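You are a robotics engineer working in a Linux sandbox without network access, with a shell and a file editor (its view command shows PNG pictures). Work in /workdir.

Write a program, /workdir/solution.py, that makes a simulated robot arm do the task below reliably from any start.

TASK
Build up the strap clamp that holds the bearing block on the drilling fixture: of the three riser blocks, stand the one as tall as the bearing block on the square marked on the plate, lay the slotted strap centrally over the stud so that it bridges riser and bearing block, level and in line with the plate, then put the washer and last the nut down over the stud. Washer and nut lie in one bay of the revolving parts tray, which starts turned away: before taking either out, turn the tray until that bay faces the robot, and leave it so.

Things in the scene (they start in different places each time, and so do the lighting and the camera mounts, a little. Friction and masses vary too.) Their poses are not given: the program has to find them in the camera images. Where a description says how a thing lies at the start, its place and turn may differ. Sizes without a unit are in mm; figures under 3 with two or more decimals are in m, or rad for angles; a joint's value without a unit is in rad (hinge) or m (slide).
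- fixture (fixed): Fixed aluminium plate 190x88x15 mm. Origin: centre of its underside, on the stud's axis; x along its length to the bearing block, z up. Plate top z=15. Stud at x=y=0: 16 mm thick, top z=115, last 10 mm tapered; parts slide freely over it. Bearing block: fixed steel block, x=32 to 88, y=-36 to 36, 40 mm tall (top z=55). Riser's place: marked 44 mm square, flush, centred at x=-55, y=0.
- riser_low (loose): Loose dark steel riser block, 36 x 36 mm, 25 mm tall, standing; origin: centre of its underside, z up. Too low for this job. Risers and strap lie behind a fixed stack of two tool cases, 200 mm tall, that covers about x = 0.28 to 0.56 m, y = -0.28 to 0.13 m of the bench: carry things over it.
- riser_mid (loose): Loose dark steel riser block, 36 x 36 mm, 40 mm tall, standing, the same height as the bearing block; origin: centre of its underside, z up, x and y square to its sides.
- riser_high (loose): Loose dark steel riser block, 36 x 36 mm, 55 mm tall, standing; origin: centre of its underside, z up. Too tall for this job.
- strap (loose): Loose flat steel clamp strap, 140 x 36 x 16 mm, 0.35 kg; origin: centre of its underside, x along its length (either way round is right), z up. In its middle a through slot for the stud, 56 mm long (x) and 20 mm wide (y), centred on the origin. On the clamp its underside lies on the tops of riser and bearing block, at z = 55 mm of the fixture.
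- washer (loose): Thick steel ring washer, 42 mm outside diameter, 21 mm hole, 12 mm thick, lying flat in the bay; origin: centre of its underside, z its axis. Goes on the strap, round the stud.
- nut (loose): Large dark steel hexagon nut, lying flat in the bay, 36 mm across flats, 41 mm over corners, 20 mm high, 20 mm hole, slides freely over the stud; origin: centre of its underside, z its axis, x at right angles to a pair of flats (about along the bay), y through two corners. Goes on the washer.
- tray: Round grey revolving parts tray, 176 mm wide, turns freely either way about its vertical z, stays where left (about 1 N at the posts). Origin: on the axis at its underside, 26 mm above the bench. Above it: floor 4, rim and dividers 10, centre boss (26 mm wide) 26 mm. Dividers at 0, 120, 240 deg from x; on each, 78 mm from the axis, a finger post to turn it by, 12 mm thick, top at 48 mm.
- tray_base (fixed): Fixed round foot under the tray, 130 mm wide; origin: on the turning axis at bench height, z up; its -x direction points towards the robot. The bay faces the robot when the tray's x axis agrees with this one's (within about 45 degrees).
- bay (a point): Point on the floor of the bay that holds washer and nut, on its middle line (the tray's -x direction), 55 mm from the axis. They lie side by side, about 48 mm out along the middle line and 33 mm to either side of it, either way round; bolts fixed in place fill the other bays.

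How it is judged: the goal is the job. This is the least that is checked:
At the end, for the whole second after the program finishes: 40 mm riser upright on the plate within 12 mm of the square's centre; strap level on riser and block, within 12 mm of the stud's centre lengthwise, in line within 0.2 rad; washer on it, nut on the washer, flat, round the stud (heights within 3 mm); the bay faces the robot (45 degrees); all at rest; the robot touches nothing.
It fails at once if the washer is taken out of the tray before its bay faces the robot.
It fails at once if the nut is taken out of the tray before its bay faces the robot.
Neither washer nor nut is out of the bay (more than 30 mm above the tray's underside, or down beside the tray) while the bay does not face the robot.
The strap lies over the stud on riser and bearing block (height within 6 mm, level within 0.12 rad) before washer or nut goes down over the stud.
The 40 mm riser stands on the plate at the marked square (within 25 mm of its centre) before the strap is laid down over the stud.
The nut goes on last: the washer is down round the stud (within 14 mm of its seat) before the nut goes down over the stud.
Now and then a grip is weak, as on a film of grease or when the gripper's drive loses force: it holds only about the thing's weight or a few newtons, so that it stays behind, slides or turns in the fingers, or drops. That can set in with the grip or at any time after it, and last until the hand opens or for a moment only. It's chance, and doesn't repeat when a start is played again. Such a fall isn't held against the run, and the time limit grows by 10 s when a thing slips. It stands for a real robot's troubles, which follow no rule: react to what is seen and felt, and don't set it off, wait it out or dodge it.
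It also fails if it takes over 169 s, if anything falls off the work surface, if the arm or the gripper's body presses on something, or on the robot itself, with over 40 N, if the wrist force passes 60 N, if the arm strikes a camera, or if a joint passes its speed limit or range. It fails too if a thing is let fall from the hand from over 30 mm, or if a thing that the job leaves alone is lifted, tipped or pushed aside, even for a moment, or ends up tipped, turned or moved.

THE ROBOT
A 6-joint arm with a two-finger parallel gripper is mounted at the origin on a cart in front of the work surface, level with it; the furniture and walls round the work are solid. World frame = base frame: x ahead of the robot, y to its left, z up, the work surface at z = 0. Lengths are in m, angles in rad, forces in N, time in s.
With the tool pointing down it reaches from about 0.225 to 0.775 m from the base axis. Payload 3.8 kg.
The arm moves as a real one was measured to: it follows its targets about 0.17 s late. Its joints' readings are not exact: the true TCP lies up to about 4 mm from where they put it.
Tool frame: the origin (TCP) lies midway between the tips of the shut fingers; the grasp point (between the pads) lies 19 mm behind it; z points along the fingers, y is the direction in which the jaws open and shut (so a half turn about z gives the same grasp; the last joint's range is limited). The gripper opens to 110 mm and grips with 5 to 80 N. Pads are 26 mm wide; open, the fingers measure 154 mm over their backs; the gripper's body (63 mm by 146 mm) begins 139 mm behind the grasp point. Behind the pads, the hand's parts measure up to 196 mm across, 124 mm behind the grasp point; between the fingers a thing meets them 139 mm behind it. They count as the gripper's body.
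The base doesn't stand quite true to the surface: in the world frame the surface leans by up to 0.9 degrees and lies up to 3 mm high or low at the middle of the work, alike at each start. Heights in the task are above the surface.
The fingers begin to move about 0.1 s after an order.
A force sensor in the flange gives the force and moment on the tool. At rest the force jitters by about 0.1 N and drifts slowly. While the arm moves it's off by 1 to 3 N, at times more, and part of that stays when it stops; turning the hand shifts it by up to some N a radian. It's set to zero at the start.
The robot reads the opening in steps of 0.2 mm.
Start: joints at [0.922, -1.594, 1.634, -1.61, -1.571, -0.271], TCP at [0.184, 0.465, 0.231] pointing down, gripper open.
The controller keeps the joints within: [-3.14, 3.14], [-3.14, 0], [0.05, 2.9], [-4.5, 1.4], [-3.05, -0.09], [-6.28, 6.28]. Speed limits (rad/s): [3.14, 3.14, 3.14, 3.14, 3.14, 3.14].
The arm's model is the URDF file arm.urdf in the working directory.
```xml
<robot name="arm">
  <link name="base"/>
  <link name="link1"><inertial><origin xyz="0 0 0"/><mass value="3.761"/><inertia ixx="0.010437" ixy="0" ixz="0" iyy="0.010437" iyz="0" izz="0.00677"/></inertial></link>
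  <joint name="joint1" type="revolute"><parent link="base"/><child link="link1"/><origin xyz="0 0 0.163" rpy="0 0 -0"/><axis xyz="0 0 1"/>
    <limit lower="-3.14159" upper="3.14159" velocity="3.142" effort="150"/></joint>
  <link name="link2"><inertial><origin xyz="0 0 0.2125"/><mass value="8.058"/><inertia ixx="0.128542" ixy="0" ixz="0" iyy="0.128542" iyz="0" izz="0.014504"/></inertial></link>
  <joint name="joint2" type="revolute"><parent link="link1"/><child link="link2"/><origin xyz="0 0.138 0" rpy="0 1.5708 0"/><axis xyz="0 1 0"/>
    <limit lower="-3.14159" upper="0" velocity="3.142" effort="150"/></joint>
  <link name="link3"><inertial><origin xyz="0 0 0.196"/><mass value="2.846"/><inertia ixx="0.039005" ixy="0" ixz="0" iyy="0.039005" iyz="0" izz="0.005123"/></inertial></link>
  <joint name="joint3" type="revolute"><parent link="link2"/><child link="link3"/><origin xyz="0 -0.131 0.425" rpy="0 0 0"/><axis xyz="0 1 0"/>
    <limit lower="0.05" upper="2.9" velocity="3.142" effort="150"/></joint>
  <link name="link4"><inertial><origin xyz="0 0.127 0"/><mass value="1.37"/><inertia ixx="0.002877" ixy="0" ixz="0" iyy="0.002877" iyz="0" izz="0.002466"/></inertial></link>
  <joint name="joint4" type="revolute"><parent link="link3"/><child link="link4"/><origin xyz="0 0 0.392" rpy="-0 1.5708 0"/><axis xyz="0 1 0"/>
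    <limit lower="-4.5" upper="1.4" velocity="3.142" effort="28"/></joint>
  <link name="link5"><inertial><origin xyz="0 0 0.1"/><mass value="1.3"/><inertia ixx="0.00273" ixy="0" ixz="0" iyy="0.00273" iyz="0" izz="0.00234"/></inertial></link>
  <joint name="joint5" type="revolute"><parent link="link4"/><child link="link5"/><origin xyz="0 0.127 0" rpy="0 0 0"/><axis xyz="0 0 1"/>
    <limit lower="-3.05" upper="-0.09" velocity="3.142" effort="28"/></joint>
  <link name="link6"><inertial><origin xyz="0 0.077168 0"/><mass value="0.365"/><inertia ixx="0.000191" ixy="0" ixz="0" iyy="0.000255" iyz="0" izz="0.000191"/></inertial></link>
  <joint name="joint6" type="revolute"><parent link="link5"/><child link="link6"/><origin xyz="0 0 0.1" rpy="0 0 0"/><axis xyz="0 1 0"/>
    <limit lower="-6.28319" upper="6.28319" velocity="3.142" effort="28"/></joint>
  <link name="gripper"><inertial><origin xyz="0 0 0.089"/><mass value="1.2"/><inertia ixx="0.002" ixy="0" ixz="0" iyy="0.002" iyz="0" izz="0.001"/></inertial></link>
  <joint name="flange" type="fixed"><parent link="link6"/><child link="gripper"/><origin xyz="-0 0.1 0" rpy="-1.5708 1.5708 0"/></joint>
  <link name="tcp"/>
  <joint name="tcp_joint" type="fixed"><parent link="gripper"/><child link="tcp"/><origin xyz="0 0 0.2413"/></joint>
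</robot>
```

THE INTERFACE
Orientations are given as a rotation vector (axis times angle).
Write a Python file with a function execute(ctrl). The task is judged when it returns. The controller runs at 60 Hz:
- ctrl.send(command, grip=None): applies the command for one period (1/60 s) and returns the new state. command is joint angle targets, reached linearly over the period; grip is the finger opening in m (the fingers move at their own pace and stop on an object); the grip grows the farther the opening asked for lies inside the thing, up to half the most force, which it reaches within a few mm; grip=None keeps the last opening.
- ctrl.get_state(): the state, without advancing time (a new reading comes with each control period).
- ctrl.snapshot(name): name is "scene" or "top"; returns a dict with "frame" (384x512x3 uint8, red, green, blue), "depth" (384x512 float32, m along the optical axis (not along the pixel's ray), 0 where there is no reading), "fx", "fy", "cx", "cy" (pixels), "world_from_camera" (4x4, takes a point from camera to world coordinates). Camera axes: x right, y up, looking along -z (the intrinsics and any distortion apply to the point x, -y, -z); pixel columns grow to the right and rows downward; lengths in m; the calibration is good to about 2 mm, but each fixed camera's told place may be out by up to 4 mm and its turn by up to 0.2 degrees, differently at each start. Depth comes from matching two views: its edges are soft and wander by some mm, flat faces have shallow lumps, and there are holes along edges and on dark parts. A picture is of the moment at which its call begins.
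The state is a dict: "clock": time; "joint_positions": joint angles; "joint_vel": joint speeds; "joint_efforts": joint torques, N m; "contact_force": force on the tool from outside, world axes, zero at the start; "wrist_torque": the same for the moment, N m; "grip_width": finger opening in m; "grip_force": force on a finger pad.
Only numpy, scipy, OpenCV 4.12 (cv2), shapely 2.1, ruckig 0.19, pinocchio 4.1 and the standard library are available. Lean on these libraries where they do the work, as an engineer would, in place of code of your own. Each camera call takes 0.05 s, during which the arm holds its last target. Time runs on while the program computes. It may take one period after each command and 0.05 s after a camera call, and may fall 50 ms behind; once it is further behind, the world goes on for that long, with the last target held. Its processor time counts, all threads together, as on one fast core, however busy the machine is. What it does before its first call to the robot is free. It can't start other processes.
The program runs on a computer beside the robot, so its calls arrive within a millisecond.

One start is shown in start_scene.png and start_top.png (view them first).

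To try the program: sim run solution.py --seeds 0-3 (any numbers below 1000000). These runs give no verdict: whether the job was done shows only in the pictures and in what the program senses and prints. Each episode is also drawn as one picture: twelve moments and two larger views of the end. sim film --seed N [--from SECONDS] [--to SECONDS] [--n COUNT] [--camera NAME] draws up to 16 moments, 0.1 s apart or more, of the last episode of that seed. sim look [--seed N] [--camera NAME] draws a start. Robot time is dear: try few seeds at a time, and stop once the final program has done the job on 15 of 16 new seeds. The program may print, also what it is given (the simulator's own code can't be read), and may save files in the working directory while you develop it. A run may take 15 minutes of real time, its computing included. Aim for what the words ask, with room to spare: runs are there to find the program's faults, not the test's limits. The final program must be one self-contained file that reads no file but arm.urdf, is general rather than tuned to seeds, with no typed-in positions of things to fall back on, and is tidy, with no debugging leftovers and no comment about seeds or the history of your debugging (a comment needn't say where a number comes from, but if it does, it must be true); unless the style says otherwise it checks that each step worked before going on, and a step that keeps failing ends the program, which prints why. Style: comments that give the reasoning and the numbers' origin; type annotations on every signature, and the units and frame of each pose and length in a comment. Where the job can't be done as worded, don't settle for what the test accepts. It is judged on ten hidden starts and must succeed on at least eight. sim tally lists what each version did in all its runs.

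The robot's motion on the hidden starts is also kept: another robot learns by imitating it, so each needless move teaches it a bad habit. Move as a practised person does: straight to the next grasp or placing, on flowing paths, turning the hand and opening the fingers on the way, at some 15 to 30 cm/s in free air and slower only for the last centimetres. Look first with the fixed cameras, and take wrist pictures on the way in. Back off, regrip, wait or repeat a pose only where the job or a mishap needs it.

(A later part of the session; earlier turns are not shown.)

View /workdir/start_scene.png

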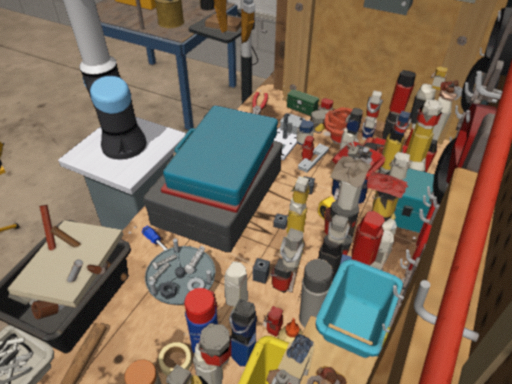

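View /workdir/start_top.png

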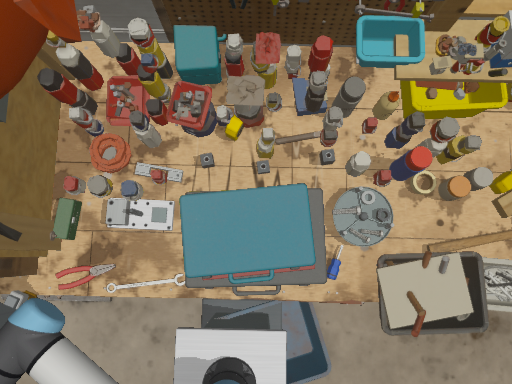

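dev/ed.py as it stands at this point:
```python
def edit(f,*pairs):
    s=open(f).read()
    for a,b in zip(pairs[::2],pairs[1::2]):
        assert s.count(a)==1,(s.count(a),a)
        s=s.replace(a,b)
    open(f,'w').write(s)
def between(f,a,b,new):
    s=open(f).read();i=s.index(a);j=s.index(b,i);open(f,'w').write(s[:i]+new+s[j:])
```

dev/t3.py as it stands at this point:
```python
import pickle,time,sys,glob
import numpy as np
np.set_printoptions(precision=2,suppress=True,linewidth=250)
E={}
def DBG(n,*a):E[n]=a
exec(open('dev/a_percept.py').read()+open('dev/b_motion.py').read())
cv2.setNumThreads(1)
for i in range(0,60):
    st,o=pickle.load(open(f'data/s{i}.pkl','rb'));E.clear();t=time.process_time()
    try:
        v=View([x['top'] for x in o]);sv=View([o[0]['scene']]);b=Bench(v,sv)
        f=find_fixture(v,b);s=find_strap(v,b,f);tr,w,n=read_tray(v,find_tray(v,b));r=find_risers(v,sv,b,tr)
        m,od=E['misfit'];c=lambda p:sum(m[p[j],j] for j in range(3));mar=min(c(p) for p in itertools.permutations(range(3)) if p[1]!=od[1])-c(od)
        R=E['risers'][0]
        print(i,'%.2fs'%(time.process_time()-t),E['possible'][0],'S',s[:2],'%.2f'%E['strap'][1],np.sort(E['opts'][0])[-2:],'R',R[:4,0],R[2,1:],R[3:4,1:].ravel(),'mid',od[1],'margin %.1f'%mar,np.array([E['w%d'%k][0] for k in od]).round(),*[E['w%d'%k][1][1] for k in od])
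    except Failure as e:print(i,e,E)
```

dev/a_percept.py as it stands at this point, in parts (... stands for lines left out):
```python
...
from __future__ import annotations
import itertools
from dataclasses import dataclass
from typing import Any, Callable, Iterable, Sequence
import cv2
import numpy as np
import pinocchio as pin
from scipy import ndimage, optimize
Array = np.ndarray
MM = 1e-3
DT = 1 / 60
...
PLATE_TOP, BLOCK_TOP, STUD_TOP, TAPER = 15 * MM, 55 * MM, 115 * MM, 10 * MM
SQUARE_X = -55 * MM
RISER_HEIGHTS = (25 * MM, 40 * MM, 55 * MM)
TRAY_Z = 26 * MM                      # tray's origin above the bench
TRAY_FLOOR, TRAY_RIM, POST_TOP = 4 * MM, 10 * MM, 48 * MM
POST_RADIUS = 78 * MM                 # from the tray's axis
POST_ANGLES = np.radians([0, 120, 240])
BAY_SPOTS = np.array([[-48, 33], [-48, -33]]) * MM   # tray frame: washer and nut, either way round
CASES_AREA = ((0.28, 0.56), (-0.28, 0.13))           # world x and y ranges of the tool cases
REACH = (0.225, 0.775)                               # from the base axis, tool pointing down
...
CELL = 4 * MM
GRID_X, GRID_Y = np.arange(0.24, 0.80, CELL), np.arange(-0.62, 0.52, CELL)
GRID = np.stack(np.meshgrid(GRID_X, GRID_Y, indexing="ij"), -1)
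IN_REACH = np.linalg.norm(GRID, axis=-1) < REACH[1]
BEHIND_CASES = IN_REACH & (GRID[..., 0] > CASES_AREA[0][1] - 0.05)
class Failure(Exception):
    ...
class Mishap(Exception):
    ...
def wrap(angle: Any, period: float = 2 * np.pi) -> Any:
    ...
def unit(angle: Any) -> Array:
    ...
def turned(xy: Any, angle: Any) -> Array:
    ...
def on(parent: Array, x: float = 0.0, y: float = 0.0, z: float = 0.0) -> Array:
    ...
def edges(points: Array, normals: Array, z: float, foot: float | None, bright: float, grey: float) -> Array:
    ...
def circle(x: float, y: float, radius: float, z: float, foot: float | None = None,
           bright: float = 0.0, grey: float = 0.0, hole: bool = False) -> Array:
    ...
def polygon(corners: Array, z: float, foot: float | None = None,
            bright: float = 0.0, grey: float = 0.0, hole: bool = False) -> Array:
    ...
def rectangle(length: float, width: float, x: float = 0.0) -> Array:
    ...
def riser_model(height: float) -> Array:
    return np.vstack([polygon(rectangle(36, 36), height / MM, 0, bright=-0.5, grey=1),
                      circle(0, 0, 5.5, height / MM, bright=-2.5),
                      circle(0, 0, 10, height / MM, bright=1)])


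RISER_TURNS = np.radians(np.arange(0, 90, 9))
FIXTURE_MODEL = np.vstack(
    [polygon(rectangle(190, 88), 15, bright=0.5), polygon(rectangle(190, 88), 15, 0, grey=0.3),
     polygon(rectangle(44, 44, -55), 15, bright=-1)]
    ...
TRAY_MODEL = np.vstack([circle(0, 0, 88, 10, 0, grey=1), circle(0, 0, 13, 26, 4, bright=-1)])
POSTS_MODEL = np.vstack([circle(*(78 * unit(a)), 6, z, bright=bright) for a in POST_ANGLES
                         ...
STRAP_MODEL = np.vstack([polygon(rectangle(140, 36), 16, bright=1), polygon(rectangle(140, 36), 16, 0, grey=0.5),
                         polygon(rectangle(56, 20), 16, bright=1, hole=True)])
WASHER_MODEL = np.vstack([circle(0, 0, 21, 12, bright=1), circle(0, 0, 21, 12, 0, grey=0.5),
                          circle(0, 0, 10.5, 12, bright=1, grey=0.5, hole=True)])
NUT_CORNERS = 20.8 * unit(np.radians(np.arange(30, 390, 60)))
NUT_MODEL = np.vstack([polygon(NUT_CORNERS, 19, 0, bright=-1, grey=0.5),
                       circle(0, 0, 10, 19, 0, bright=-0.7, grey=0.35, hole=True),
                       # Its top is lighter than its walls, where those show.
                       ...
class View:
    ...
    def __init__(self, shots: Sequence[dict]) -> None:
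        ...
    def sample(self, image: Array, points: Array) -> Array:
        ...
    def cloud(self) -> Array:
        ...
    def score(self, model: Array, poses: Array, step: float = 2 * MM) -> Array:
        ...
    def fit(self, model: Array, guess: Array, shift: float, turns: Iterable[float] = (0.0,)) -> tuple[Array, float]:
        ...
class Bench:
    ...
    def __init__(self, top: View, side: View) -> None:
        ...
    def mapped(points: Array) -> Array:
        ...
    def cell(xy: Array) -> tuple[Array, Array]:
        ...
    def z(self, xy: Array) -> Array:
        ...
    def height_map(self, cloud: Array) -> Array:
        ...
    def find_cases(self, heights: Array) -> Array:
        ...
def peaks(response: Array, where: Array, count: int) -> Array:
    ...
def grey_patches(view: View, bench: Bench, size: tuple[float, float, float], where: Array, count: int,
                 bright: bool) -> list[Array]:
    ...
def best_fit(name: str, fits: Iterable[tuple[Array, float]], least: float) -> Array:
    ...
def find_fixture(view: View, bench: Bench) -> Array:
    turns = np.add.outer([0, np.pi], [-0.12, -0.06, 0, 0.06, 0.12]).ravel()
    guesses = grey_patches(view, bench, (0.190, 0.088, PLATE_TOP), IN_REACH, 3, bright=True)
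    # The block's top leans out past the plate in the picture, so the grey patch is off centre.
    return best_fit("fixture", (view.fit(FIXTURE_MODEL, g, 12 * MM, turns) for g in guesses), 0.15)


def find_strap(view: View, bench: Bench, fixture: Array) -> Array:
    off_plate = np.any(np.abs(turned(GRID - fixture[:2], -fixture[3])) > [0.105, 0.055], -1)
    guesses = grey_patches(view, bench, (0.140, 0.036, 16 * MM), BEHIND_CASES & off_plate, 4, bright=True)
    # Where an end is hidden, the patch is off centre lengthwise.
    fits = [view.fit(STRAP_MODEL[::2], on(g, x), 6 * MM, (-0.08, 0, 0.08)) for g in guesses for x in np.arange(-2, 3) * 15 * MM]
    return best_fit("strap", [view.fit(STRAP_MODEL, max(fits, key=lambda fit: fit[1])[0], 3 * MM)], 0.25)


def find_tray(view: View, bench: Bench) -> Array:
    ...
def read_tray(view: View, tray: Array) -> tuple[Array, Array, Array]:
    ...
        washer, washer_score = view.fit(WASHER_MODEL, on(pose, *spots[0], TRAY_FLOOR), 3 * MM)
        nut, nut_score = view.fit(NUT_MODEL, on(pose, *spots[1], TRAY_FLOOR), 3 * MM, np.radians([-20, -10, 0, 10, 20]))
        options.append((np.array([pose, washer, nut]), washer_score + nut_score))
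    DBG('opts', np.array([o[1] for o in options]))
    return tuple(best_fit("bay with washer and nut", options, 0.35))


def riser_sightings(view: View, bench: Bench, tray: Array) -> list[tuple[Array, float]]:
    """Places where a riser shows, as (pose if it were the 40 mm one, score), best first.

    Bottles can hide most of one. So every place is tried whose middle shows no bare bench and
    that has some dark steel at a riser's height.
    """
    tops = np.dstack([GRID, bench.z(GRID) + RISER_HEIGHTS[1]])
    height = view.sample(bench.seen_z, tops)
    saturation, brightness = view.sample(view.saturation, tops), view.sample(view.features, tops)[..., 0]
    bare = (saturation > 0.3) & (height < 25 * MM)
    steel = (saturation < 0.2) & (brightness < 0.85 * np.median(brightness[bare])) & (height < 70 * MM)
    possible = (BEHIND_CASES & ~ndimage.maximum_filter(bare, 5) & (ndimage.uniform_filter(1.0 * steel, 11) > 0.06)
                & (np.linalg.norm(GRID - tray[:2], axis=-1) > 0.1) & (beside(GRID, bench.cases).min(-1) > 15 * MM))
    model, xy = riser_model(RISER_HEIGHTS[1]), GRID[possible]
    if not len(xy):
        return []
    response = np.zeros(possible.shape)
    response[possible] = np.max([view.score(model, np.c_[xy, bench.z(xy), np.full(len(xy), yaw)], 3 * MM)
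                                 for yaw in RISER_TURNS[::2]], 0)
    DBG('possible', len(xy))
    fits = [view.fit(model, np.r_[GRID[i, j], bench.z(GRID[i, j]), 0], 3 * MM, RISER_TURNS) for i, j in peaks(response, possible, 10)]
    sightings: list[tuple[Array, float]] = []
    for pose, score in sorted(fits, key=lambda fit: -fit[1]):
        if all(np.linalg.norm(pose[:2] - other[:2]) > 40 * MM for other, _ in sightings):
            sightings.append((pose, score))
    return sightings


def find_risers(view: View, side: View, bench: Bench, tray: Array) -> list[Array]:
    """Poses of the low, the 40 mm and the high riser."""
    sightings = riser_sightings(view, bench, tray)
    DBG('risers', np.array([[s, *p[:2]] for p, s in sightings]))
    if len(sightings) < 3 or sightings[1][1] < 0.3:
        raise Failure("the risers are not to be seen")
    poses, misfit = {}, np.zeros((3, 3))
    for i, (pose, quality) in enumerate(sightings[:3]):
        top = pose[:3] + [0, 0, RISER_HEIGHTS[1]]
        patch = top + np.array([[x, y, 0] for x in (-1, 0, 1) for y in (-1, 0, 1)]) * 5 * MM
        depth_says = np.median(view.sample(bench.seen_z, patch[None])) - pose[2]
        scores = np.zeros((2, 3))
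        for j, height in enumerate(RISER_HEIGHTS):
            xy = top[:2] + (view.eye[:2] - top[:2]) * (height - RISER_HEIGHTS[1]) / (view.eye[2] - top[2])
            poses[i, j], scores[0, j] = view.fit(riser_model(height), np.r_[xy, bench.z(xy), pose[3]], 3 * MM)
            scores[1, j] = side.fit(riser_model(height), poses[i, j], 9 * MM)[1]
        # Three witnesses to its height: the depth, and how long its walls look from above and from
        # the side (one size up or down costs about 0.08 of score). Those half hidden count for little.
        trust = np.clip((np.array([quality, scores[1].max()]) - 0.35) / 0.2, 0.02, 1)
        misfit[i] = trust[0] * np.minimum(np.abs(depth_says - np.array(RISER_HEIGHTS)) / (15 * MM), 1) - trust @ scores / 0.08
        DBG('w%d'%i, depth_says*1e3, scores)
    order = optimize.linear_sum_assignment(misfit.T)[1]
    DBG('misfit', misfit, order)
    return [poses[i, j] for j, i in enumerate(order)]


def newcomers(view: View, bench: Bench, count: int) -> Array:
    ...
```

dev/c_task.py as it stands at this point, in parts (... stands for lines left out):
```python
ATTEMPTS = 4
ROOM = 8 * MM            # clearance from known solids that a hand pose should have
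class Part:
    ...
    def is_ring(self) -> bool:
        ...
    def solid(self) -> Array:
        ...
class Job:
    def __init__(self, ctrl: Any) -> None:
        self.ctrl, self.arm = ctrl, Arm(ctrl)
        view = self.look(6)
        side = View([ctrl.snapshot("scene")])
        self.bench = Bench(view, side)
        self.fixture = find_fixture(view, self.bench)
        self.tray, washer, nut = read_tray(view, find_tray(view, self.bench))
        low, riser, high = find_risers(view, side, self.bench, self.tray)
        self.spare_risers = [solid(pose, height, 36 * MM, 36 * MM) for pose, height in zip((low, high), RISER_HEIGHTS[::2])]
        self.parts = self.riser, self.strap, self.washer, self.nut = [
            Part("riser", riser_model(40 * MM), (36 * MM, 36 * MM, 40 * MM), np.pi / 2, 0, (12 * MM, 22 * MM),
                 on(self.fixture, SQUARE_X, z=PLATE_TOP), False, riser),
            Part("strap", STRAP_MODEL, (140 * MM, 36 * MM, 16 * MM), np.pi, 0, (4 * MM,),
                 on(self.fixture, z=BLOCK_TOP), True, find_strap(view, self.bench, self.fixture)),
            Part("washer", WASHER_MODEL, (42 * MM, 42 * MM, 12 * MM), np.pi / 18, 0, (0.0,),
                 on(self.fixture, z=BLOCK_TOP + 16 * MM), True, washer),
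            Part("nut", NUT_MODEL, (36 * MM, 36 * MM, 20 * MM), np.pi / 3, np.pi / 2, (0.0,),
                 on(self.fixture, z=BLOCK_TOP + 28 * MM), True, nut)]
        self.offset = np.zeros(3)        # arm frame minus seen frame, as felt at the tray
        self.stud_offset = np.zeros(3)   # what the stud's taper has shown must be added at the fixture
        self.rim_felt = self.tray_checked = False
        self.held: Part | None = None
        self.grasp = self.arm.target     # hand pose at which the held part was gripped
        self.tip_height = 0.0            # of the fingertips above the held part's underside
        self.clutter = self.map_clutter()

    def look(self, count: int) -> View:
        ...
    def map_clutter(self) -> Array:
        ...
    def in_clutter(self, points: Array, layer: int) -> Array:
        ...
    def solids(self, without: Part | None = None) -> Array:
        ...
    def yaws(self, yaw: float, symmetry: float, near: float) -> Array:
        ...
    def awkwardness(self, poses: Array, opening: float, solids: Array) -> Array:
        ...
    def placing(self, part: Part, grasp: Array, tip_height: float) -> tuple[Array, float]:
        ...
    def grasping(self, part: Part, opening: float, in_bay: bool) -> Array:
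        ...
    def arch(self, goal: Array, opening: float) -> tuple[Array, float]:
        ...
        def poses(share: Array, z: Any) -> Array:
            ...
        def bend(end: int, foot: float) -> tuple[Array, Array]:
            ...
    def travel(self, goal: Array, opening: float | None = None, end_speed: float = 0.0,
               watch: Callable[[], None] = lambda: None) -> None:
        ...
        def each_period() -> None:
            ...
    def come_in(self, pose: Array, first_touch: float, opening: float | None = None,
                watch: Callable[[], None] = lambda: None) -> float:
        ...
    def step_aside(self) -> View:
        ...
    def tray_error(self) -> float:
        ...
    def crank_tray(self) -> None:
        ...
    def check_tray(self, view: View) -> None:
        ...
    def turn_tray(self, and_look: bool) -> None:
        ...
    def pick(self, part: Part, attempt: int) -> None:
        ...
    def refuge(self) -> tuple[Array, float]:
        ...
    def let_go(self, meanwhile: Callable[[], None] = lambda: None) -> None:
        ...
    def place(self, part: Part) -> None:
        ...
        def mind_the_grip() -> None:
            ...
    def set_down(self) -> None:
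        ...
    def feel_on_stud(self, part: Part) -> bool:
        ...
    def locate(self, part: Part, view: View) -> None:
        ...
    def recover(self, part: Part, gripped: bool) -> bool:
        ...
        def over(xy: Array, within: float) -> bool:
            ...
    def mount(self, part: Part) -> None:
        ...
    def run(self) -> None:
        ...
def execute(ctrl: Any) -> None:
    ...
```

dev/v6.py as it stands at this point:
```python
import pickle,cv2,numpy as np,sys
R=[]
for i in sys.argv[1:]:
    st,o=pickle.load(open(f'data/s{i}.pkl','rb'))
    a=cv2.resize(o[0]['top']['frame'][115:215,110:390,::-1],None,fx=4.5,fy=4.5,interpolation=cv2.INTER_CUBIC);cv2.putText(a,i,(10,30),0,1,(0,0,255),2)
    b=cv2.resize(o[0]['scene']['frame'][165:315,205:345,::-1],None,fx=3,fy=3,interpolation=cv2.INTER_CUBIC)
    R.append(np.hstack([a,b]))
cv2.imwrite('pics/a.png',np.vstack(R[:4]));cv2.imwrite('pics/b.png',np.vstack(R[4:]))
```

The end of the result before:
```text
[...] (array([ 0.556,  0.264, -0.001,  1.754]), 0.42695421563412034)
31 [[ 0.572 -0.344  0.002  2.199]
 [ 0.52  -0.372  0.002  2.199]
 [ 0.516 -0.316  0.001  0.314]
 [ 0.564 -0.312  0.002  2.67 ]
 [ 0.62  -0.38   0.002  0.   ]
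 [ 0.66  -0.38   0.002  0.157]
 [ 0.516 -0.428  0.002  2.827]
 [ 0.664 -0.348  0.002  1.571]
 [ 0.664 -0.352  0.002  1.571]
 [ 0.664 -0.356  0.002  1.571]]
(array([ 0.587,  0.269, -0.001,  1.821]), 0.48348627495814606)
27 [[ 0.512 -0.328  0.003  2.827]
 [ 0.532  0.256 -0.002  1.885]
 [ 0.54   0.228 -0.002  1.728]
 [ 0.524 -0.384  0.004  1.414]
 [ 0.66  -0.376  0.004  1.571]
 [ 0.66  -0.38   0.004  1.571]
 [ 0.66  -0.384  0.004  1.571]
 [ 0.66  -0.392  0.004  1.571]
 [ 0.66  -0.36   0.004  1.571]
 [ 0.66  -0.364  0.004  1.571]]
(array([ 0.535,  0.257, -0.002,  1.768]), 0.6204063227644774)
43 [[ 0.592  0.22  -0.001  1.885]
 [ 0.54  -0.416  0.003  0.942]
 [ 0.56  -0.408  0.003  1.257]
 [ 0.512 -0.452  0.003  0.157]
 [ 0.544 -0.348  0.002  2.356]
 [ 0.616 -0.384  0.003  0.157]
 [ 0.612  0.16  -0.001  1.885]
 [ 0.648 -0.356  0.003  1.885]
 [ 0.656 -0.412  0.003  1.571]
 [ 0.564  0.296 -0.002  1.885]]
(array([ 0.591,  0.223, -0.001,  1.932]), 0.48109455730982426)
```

```bash
cd /workdir; python3 - <<'E'
import sys;sys.path.insert(0,'dev')
from ed import *
edit('dev/a_percept.py','''def find_strap(view: View, bench: Bench, fixture: Array) -> Array:
    off_plate = np.any(np.abs(turned(GRID - fixture[:2], -fixture[3])) > [0.105, 0.055], -1)
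    guesses = grey_patches(view, bench, (0.140, 0.036, 16 * MM), BEHIND_CASES & off_plate, 4, bright=True)
''','''def free_bench(bench: Bench, fixture: Array, tray: Array) -> Array:
    """The grid cells in which the middle of a riser or of the strap can lie."""
    taken = np.array([*bench.cases, solid(fixture, 0, 0.190, 0.088), solid(tray, 0, radius=88 * MM)])
    return BEHIND_CASES & (beside(GRID, taken).min(-1) > 12 * MM)


def find_strap(view: View, bench: Bench, where: Array) -> Array:
    guesses = grey_patches(view, bench, (0.140, 0.036, 16 * MM), where, 6, bright=True)
''','def riser_sightings(view: View, bench: Bench, tray: Array)','def riser_sightings(view: View, bench: Bench, where: Array)',
'''    possible = (BEHIND_CASES & ~ndimage.maximum_filter(bare, 5) & (ndimage.uniform_filter(1.0 * steel, 11) > 0.06)
                & (np.linalg.norm(GRID - tray[:2], axis=-1) > 0.1) & (beside(GRID, bench.cases).min(-1) > 15 * MM))
''','''    possible = where & ~ndimage.maximum_filter(bare, 5) & (ndimage.uniform_filter(1.0 * steel, 11) > 0.06)
''','bench: Bench, tray: Array) -> list[Array]:','bench: Bench, where: Array) -> list[Array]:','riser_sightings(view, bench, tray)','riser_sightings(view, bench, where)',
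'polygon(rectangle(36, 36), height / MM, 0,','polygon(rectangle(36, 36), height / MM, 5,')
edit('dev/c_task.py','''        low, riser, high = find_risers(view, side, self.bench, self.tray)
''','''        free = free_bench(self.bench, self.fixture, self.tray)
        low, riser, high = find_risers(view, side, self.bench, free)
''','find_strap(view, self.bench, self.fixture)','find_strap(view, self.bench, free)')
edit('dev/t3.py','s=find_strap(v,b,f);tr,w,n=read_tray(v,find_tray(v,b));r=find_risers(v,sv,b,tr)','tr,w,n=read_tray(v,find_tray(v,b));fr=free_bench(b,f,tr);s=find_strap(v,b,fr);r=find_risers(v,sv,b,fr)')
E
OMP_NUM_THREADS=1 python3 dev/t3.py | cut -c1-230
cat > dev/v8.py <<'E'
import pickle,cv2,numpy as np,sys
R=[]
for i in sys.argv[1:]:
    st,o=pickle.load(open(f'data/s{i}.pkl','rb'))
    f=np.mean([x['top']['frame'] for x in o],0)[115:205,110:390]
    c=(f[...,2]+3)/(f[...,0]+3)
    a=cv2.resize(f[...,::-1].astype(np.uint8),None,fx=3,fy=3,interpolation=cv2.INTER_CUBIC);cv2.putText(a,i,(10,30),0,1,(0,0,255),2)
    b=cv2.applyColorMap(cv2.resize(np.clip((c-0.7)/0.5*255,0,255).astype(np.uint8),None,fx=3,fy=3,interpolation=0),cv2.COLORMAP_JET)
    R.append(np.hstack([a,b]))
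cv2.imwrite('pics/a.png',np.vstack(R))
E
python3 dev/v8.py 15 18 33 41 47 53
```

View /workdir/pics/a.png

```text
0 0.57s 604 S [0.61 0.13] 0.78 [0.21 0.74] R [0.69 0.67 0.66 0.25] [ 0.59 -0.05] [0.77 0.04] mid 1 margin 3.3 [24. 37. 52.] [0.42 0.38 0.15] [0.18 0.43 0.36] [0.2  0.24 0.39]
1 0.45s 402 S [0.62 0.13] 0.62 [0.24 0.81] R [0.64 0.64 0.61 0.28] [ 0.65 -0.21] [0.76 0.04] mid 0 margin 3.3 [24. 41. 55.] [0.08 0.07 0.06] [0.35 0.42 0.18] [0.2  0.45 0.58]
2 0.43s 646 S [0.62 0.1 ] 0.68 [0.23 0.72] R [0.7  0.67 0.67 0.27] [ 0.61 -0.05] [0.77 0.04] mid 0 margin 5.6 [25. 38. 58.] [0.51 0.24 0.22] [0.44 0.56 0.29] [0.15 0.17 0.23]
3 0.55s 613 S [0.61 0.14] 0.75 [0.26 0.7 ] R [0.74 0.63 0.61 0.27] [ 0.61 -0.25] [0.77 0.04] mid 0 margin 3.0 [24. 35. 53.] [0.45 0.41 0.13] [0.37 0.44 0.24] [0.22 0.22 0.51]
4 0.46s 917 S [0.56 0.22] 0.62 [0.32 0.78] R [0.71 0.66 0.62 0.32] [ 0.62 -0.27] [0.58 0.16] mid 0 margin 2.6 [23. 33. 51.] [0.35 0.18 0.12] [0.31 0.36 0.19] [0.15 0.38 0.47]
5 0.44s 486 S [0.68 0.18] 0.78 [0.28 0.95] R [0.73 0.71 0.62 0.3 ] [ 0.66 -0.24] [0.77 0.04] mid 0 margin 5.4 [25. 41. 56.] [0.48 0.27 0.17] [0.4  0.52 0.26] [0.22 0.4  0.39]
6 0.44s 723 S [0.67 0.17] 0.78 [0.27 0.66] R [0.68 0.65 0.63 0.3 ] [ 0.62 -0.12] [0.66 0.11] mid 0 margin 2.9 [26. 41. 57.] [0.49 0.37 0.22] [0.17 0.15 0.12] [0.23 0.48 0.53]
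7 0.43s 685 S [0.68 0.2 ] 0.69 [0.32 0.83] R [0.7  0.64 0.6  0.33] [ 0.62 -0.32] [0.67 0.13] mid 0 margin 3.6 [24. 39. 53.] [0.32 0.16 0.1 ] [0.38 0.47 0.22] [0.15 0.1  0.11]
8 0.49s 527 S [0.63 0.14] 0.79 [0.23 1.02] R [0.73 0.72 0.67 0.3 ] [ 0.62 -0.06] [0.77 0.04] mid 1 margin 2.5 [25. 38. 51.] [0.35 0.19 0.1 ] [0.23 0.26 0.13] [0.2  0.42 0.46]
9 0.47s 526 S [0.61 0.23] 0.67 [0.31 0.91] R [0.7  0.67 0.63 0.35] [ 0.64 -0.23] [0.6  0.16] mid 1 margin 3.1 [25. 40. 47.] [0.58 0.48 0.23] [0.23 0.45 0.31] [0.14 0.07 0.15]
10 0.49s 601 S [0.62 0.2 ] 0.57 [0.25 0.71] R [0.64 0.62 0.55 0.24] [ 0.63 -0.07] [0.77 0.04] mid 0 margin 2.4 [25. 39. 51.] [0.34 0.28 0.13] [0.14 0.09 0.07] [0.11 0.14 0.14]
11 0.46s 613 S [0.64 0.15] 0.81 [0.23 0.79] R [0.72 0.69 0.65 0.24] [ 0.63 -0.09] [0.54 0.28] mid 0 margin 3.3 [24. 40. 57.] [0.03 0.07 0.1 ] [0.45 0.49 0.21] [0.26 0.47 0.52]
12 0.52s 766 S [0.65 0.22] 0.82 [0.27 0.88] R [0.74 0.61 0.57 0.27] [ 0.6  -0.32] [ 0.64 -0.35] mid 0 margin 3.1 [27. 40. 55.] [0.17 0.14 0.12] [0.34 0.39 0.12] [0.17 0.19 0.24]
13 0.59s 750 S [0.68 0.12] 0.75 [0.2 0.8] R [0.69 0.56 0.49 0.27] [ 0.72 -0.06] [0.77 0.04] mid 0 margin 3.6 [28. 41. 57.] [0.29 0.18 0.23] [0.48 0.56 0.45] [0.28 0.37 0.5 ]
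14 0.48s 523 S [0.66 0.18] 0.66 [0.31 0.83] R [0.74 0.68 0.67 0.27] [ 0.59 -0.05] [ 0.64 -0.35] mid 0 margin 3.6 [26. 42. 55.] [0.42 0.19 0.15] [0.17 0.22 0.1 ] [0.15 0.38 0.47]
15 0.47s 836 S [0.59 0.11] 0.71 [0.28 0.77] R [0.6  0.58 0.26 0.22] [0.77 0.04] [0.53 0.3 ] mid 2 margin 1.3 [24. 99. 54.] [0.49 0.23 0.19] [0.15 0.1  0.17] [0.22 0.09 0.09]
16 0.60s 643 S [0.61 0.21] 0.59 [0.29 0.79] R [0.75 0.67 0.62 0.3 ] [ 0.64 -0.3 ] [0.77 0.04] mid 0 margin 5.9 [25. 38. 55.] [0.48 0.22 0.19] [0.17 0.33 0.29] [0.33 0.3  0.62]
17 0.44s 275 S [0.64 0.18] 0.75 [0.29 0.67] R [0.69 0.64 0.62 0.26] [0.62 0.03] [0.76 0.04] mid 0 margin 2.9 [25. 37. 54.] [0.08 0.08 0.09] [0.49 0.55 0.26] [0.31 0.47 0.54]
18 0.44s 527 S [0.62 0.13] 0.65 [0.21 0.78] R [0.68 0.67 0.27 0.26] [0.77 0.04] [ 0.64 -0.34] mid 0 margin 3.8 [23. 40. 97.] [0.4  0.19 0.14] [0.44 0.49 0.18] [0.12 0.1  0.07]
19 0.48s 689 S [0.64 0.07] 0.65 [0.23 0.84] R [0.72 0.6  0.39 0.27] [ 0.66 -0.08] [ 0.64 -0.34] mid 2 margin 2.2 [24. 42. 57.] [0.09 0.06 0.09] [0.17 0.22 0.07] [0.33 0.51 0.58]
20 0.45s 254 S [0.65 0.19] 0.78 [0.28 0.68] R [0.7  0.64 0.61 0.19] [ 0.64 -0.3 ] [0.76 0.03] mid 0 margin 3.0 [27. 38. 55.] [0.46 0.37 0.17] [0.08 0.06 0.05] [0.14 0.38 0.48]
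21 0.44s 771 S [0.62 0.23] 0.61 [0.27 0.78] R [0.63 0.57 0.5  0.26] [0.7  0.08] [0.77 0.04] mid 0 margin 2.9 [25. 42. 55.] [0.32 0.16 0.12] [0.33 0.4  0.24] [0.09 0.09 0.13]
22 0.43s 610 S [0.61 0.19] 0.69 [0.25 0.9 ] R [0.73 0.72 0.65 0.27] [ 0.6  -0.08] [ 0.64 -0.35] mid 0 margin 3.6 [25. 40. 55.] [0.46 0.35 0.15] [0.4  0.44 0.37] [0.09 0.13 0.11]
23 0.41s 292 S [0.64 0.21] 0.79 [0.28 0.67] R [0.68 0.55 0.53 0.27] [ 0.63 -0.33] [0.77 0.04] mid 2 margin 3.2 [24. 43. 56.] [0.23 0.24 0.09] [0.1  0.11 0.13] [0.21 0.35 0.42]
24 0.45s 969 S [0.56 0.26] 0.43 [0.24 0.89] R [0.73 0.71 0.68 0.32] [0.64 0.14] [0.76 0.05] mid 0 margin 6.5 [26. 41. 52.] [0.58 0.32 0.2 ] [0.52 0.64 0.3 ] [0.26 0.47 0.44]
25 0.49s 711 S [0.69 0.1 ] 0.68 [0.25 0.61] R [0.58 0.55 0.44 0.25] [ 0.66 -0.06] [0.71 0.14] mid 2 margin 1.7 [22. 49. 47.] [0.63 0.25 0.13] [0.01 0.1  0.14] [0.32 0.52 0.6 ]
26 0.48s 761 S [0.68 0.13] 0.72 [0.22 0.87] R [0.71 0.65 0.62 0.26] [ 0.62 -0.1 ] [0.69 0.08] mid 0 margin 3.5 [20. 41. 53.] [0.31 0.23 0.11] [0.49 0.57 0.43] [0.26 0.46 0.52]
27 0.46s 626 S [0.53 0.26] 0.62 [0.3  0.79] R [0.68 0.65 0.64 0.29] [0.7  0.13] [0.77 0.04] mid 2 margin 3.2 [20. 39. 52.] [0.57 0.39 0.17] [0.19 0.2  0.14] [0.14 0.26 0.32]
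28 0.44s 572 S [0.61 0.16] 0.79 [0.26 0.95] R [0.73 0.7  0.7  0.28] [ 0.62 -0.01] [ 0.64 -0.34] mid 0 margin 3.7 [25. 42. 53.] [0.37 0.27 0.21] [0.45 0.51 0.25] [0.18 0.45 0.48]
29 0.62s 635 S [0.66 0.17] 0.77 [0.23 0.94] R [0.75 0.65 0.65 0.3 ] [ 0.65 -0.19] [0.76 0.04] mid 0 margin 3.3 [24. 38. 54.] [0.1  0.08 0.08] [0.49 0.53 0.21] [0.22 0.43 0.56]
30 0.60s 677 S [0.64 0.08] 0.74 [0.34 0.88] R [0.73 0.66 0.58 0.27] [ 0.63 -0.31] [0.76 0.04] mid 0 margin 6.3 [23. 39. 62.] [0.25 0.18 0.09] [0.34 0.61 0.29] [0.29 0.32 0.54]
31 the strap is not to be seen (best match 0.17) {'fixture': (array([ 0.43,  0.27, -0.  ,  1.56]), 0.7574637285971498), 'tray': (array([ 0.54, -0.37,  0.03,  0.02]), 0.6504066226950201), 'opts': (array([0.2 , 0.32, 0.27, 0.71, 0.2
       [ 0.59, -0.34,  0.03,  3.01],
       [ 0.58, -0.41,  0.03,  2.74]]), 0.7061721329023072), 'strap': (array([ 0.67, -0.33,  0.  ,  1.46]), 0.16877355937366234)}
32 0.44s 888 S [0.62 0.21] 0.69 [0.31 0.81] R [0.71 0.68 0.61 0.31] [ 0.66 -0.19] [0.77 0.05] mid 0 margin 4.0 [22. 42. 56.] [0.55 0.23 0.17] [0.35 0.4  0.16] [0.32 0.44 0.5 ]
33 0.44s 672 S [0.6 0.1] 0.72 [0.37 0.72] R [0.67 0.66 0.31 0.29] [0.71 0.09] [ 0.64 -0.35] mid 1 margin 2.5 [28. 36. 53.] [0.27 0.18 0.1 ] [0.45 0.56 0.23] [0.18 0.45 0.58]
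34 0.41s 384 S [0.68 0.17] 0.71 [0.26 0.74] R [0.65 0.59 0.58 0.21] [ 0.66 -0.04] [0.53 0.28] mid 0 margin 3.5 [25. 39. 52.] [0.06 0.09 0.09] [0.42 0.47 0.36] [0.18 0.25 0.26]
35 0.42s 502 S [0.62 0.08] 0.68 [0.18 0.68] R [0.59 0.55 0.41 0.25] [0.71 0.12] [0.77 0.04] mid 0 margin 3.1 [23. 37. 54.] [0.52 0.2  0.19] [0.38 0.42 0.13] [0.18 0.18 0.24]
36 0.46s 649 S [0.65 0.16] 0.74 [0.19 0.81] R [0.66 0.62 0.62 0.28] [ 0.64 -0.02] [0.76 0.04] mid 0 margin 6.8 [23. 42. 53.] [0.15 0.15 0.14] [0.27 0.56 0.26] [0.29 0.3  0.5 ]
37 0.45s 655 S [0.63 0.06] 0.69 [0.26 0.83] R [0.66 0.59 0.37 0.31] [ 0.68 -0.06] [0.77 0.04] mid 0 margin 0.9 [48. 39. 54.] [0.08 0.08 0.08] [0.11 0.11 0.11] [0.17 0.3  0.27]
38 0.44s 640 S [0.65 0.09] 0.68 [0.26 0.74] R [0.69 0.65 0.58 0.29] [ 0.64 -0.3 ] [0.77 0.04] mid 0 margin 5.1 [26. 39. 54.] [0.41 0.17 0.09] [0.4  0.51 0.25] [0.29 0.55 0.58]
39 0.44s 558 S [0.6  0.21] 0.60 [0.21 0.86] R [0.71 0.7  0.28 0.27] [0.77 0.04] [ 0.64 -0.35] mid 1 margin 1.1 [100.  39.  55.] [0.12 0.11 0.15] [0.27 0.29 0.16] [0.22 0.43 0.46]
40 0.44s 793 S [0.67 0.19] 0.62 [0.21 0.81] R [0.66 0.64 0.56 0.25] [ 0.67 -0.05] [0.76 0.05] mid 0 margin 4.2 [22. 37. 54.] [0.51 0.24 0.25] [0.22 0.44 0.18] [0.03 0.05 0.13]
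41 0.45s 678 S [0.58 0.21] 0.68 [0.19 0.72] R [0.67 0.55 0.23 0.23] [0.55 0.29] [ 0.66 -0.08] mid 0 margin 2.0 [54. 41. 55.] [0.07 0.07 0.07] [0.47 0.52 0.24] [0.2  0.41 0.52]
42 0.45s 804 S [0.65 0.11] 0.72 [0.36 0.8 ] R [0.63 0.62 0.61 0.24] [ 0.65 -0.04] [0.77 0.04] mid 1 margin 4.3 [24. 39. 56.] [0.59 0.5  0.21] [0.52 0.55 0.4 ] [0.1  0.19 0.22]
43 0.43s 530 S [0.59 0.22] 0.48 [0.26 0.82] R [0.72 0.57 0.55 0.29] [ 0.63 -0.31] [0.77 0.04] mid 1 margin 2.1 [25. 47. 56.] [0.16 0.12 0.13] [0.05 0.12 0.1 ] [0.06 0.1  0.08]
44 0.46s 458 S [0.66 0.11] 0.73 [0.23 0.66] R [0.74 0.71 0.48 0.27] [ 0.71 -0.06] [0.77 0.04] mid 0 margin 5.7 [52. 43. 55.] [0.54 0.23 0.22] [0.49 0.56 0.26] [0.21 0.57 0.63]
45 0.43s 515 S [0.59 0.23] 0.61 [0.21 0.63] R [0.7  0.63 0.59 0.27] [ 0.65 -0.27] [0.77 0.04] mid 0 margin 3.8 [22. 39. 54.] [0.56 0.42 0.22] [0.12 0.34 0.34] [0.17 0.26 0.43]
46 0.48s 499 S [0.64 0.15] 0.74 [0.24 0.74] R [0.74 0.61 0.56 0.3 ] [0.7  0.08] [ 0.64 -0.35] mid 0 margin 3.2 [24. 38. 53.] [0.45 0.37 0.2 ] [0.17 0.2  0.16] [0.14 0.31 0.27]
47 0.43s 492 S [0.61 0.15] 0.80 [0.23 0.88] R [0.78 0.64 0.28 0.26] [0.77 0.05] [ 0.64 -0.35] mid 0 margin 1.7 [92. 41. 55.] [0.02 0.1  0.09] [0.42 0.47 0.2 ] [0.11 0.08 0.08]
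48 0.47s 369 S [0.59 0.13] 0.82 [0.31 0.77] R [0.71 0.69 0.66 0.3 ] [ 0.61 -0.13] [0.77 0.04] mid 0 margin 5.2 [23. 40. 54.] [0.48 0.19 0.22] [0.53 0.55 0.24] [0.3  0.42 0.44]
49 0.45s 673 S [0.69 0.13] 0.70 [0.2 0.9] R [0.68 0.67 0.63 0.28] [ 0.61 -0.27] [0.77 0.04] mid 1 margin 3.0 [29. 39. 56.] [0.27 0.25 0.1 ] [0.49 0.55 0.48] [0.16 0.16 0.09]
50 0.44s 581 S [0.67 0.23] 0.70 [0.31 0.79] R [0.7  0.67 0.54 0.26] [ 0.62 -0.33] [0.76 0.04] mid 0 margin 2.7 [27. 38. 64.] [0.29 0.14 0.14] [0.41 0.47 0.18] [0.13 0.13 0.11]
51 0.42s 572 S [0.64 0.18] 0.76 [0.23 0.83] R [0.75 0.73 0.65 0.28] [0.64 0.01] [0.77 0.04] mid 1 margin 3.7 [25. 39. 52.] [0.17 0.14 0.09] [0.47 0.52 0.22] [0.2  0.5  0.55]
52 0.43s 413 S [0.6  0.19] 0.66 [0.21 0.75] R [0.74 0.67 0.66 0.25] [ 0.62 -0.23] [0.77 0.04] mid 0 margin 3.8 [26. 43. 58.] [0.61 0.45 0.21] [0.12 0.09 0.05] [0.26 0.41 0.53]
53 0.42s 703 S [0.63 0.13] 0.77 [0.24 0.88] R [0.7  0.58 0.29 0.27] [ 0.63 -0.33] [0.77 0.04] mid 0 margin 3.4 [50. 40. 55.] [0.12 0.11 0.13] [0.42 0.55 0.35] [0.23 0.23 0.38]
54 0.47s 626 S [0.6  0.03] 0.74 [0.2  0.75] R [0.6  0.56 0.47 0.28] [ 0.71 -0.06] [0.77 0.04] mid 2 margin 3.7 [26. 57. 56.] [0.57 0.4  0.23] [0.42 0.45 0.21] [0.22 0.46 0.57]
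55 0.45s 622 S [0.65 0.21] 0.83 [0.24 0.84] R [0.66 0.59 0.57 0.36] [ 0.6  -0.32] [0.64 0.15] mid 0 margin 2.2 [30. 38. 54.] [0.31 0.11 0.16] [0.16 0.17 0.13] [0.14 0.13 0.13]
56 0.48s 497 S [0.65 0.16] 0.76 [0.25 0.71] R [0.7  0.67 0.64 0.27] [ 0.61 -0.19] [0.77 0.04] mid 1 margin 5.7 [23. 39. 53.] [0.58 0.36 0.23] [0.13 0.15 0.08] [0.22 0.2  0.54]
57 0.44s 598 S [0.63 0.17] 0.74 [0.28 0.87] R [0.76 0.72 0.66 0.29] [ 0.59 -0.3 ] [0.77 0.04] mid 0 margin 4.3 [24. 39. 55.] [0.15 0.15 0.1 ] [0.51 0.6  0.25] [0.15 0.25 0.29]
58 0.44s 740 S [0.69 0.19] 0.65 [0.24 0.75] R [0.63 0.62 0.3  0.27] [0.7  0.13] [ 0.66 -0.08] mid 0 margin 1.6 [19. 42. 54.] [0.18 0.18 0.11] [0.38 0.44 0.33] [0.13 0.4  0.41]
59 0.42s 520 S [0.63 0.16] 0.75 [0.27 0.79] R [0.74 0.69 0.66 0.27] [ 0.6  -0.13] [ 0.64 -0.35] mid 0 margin 5.0 [26. 39. 52.] [0.55 0.37 0.21] [0.52 0.56 0.44] [0.25 0.28 0.47]
```

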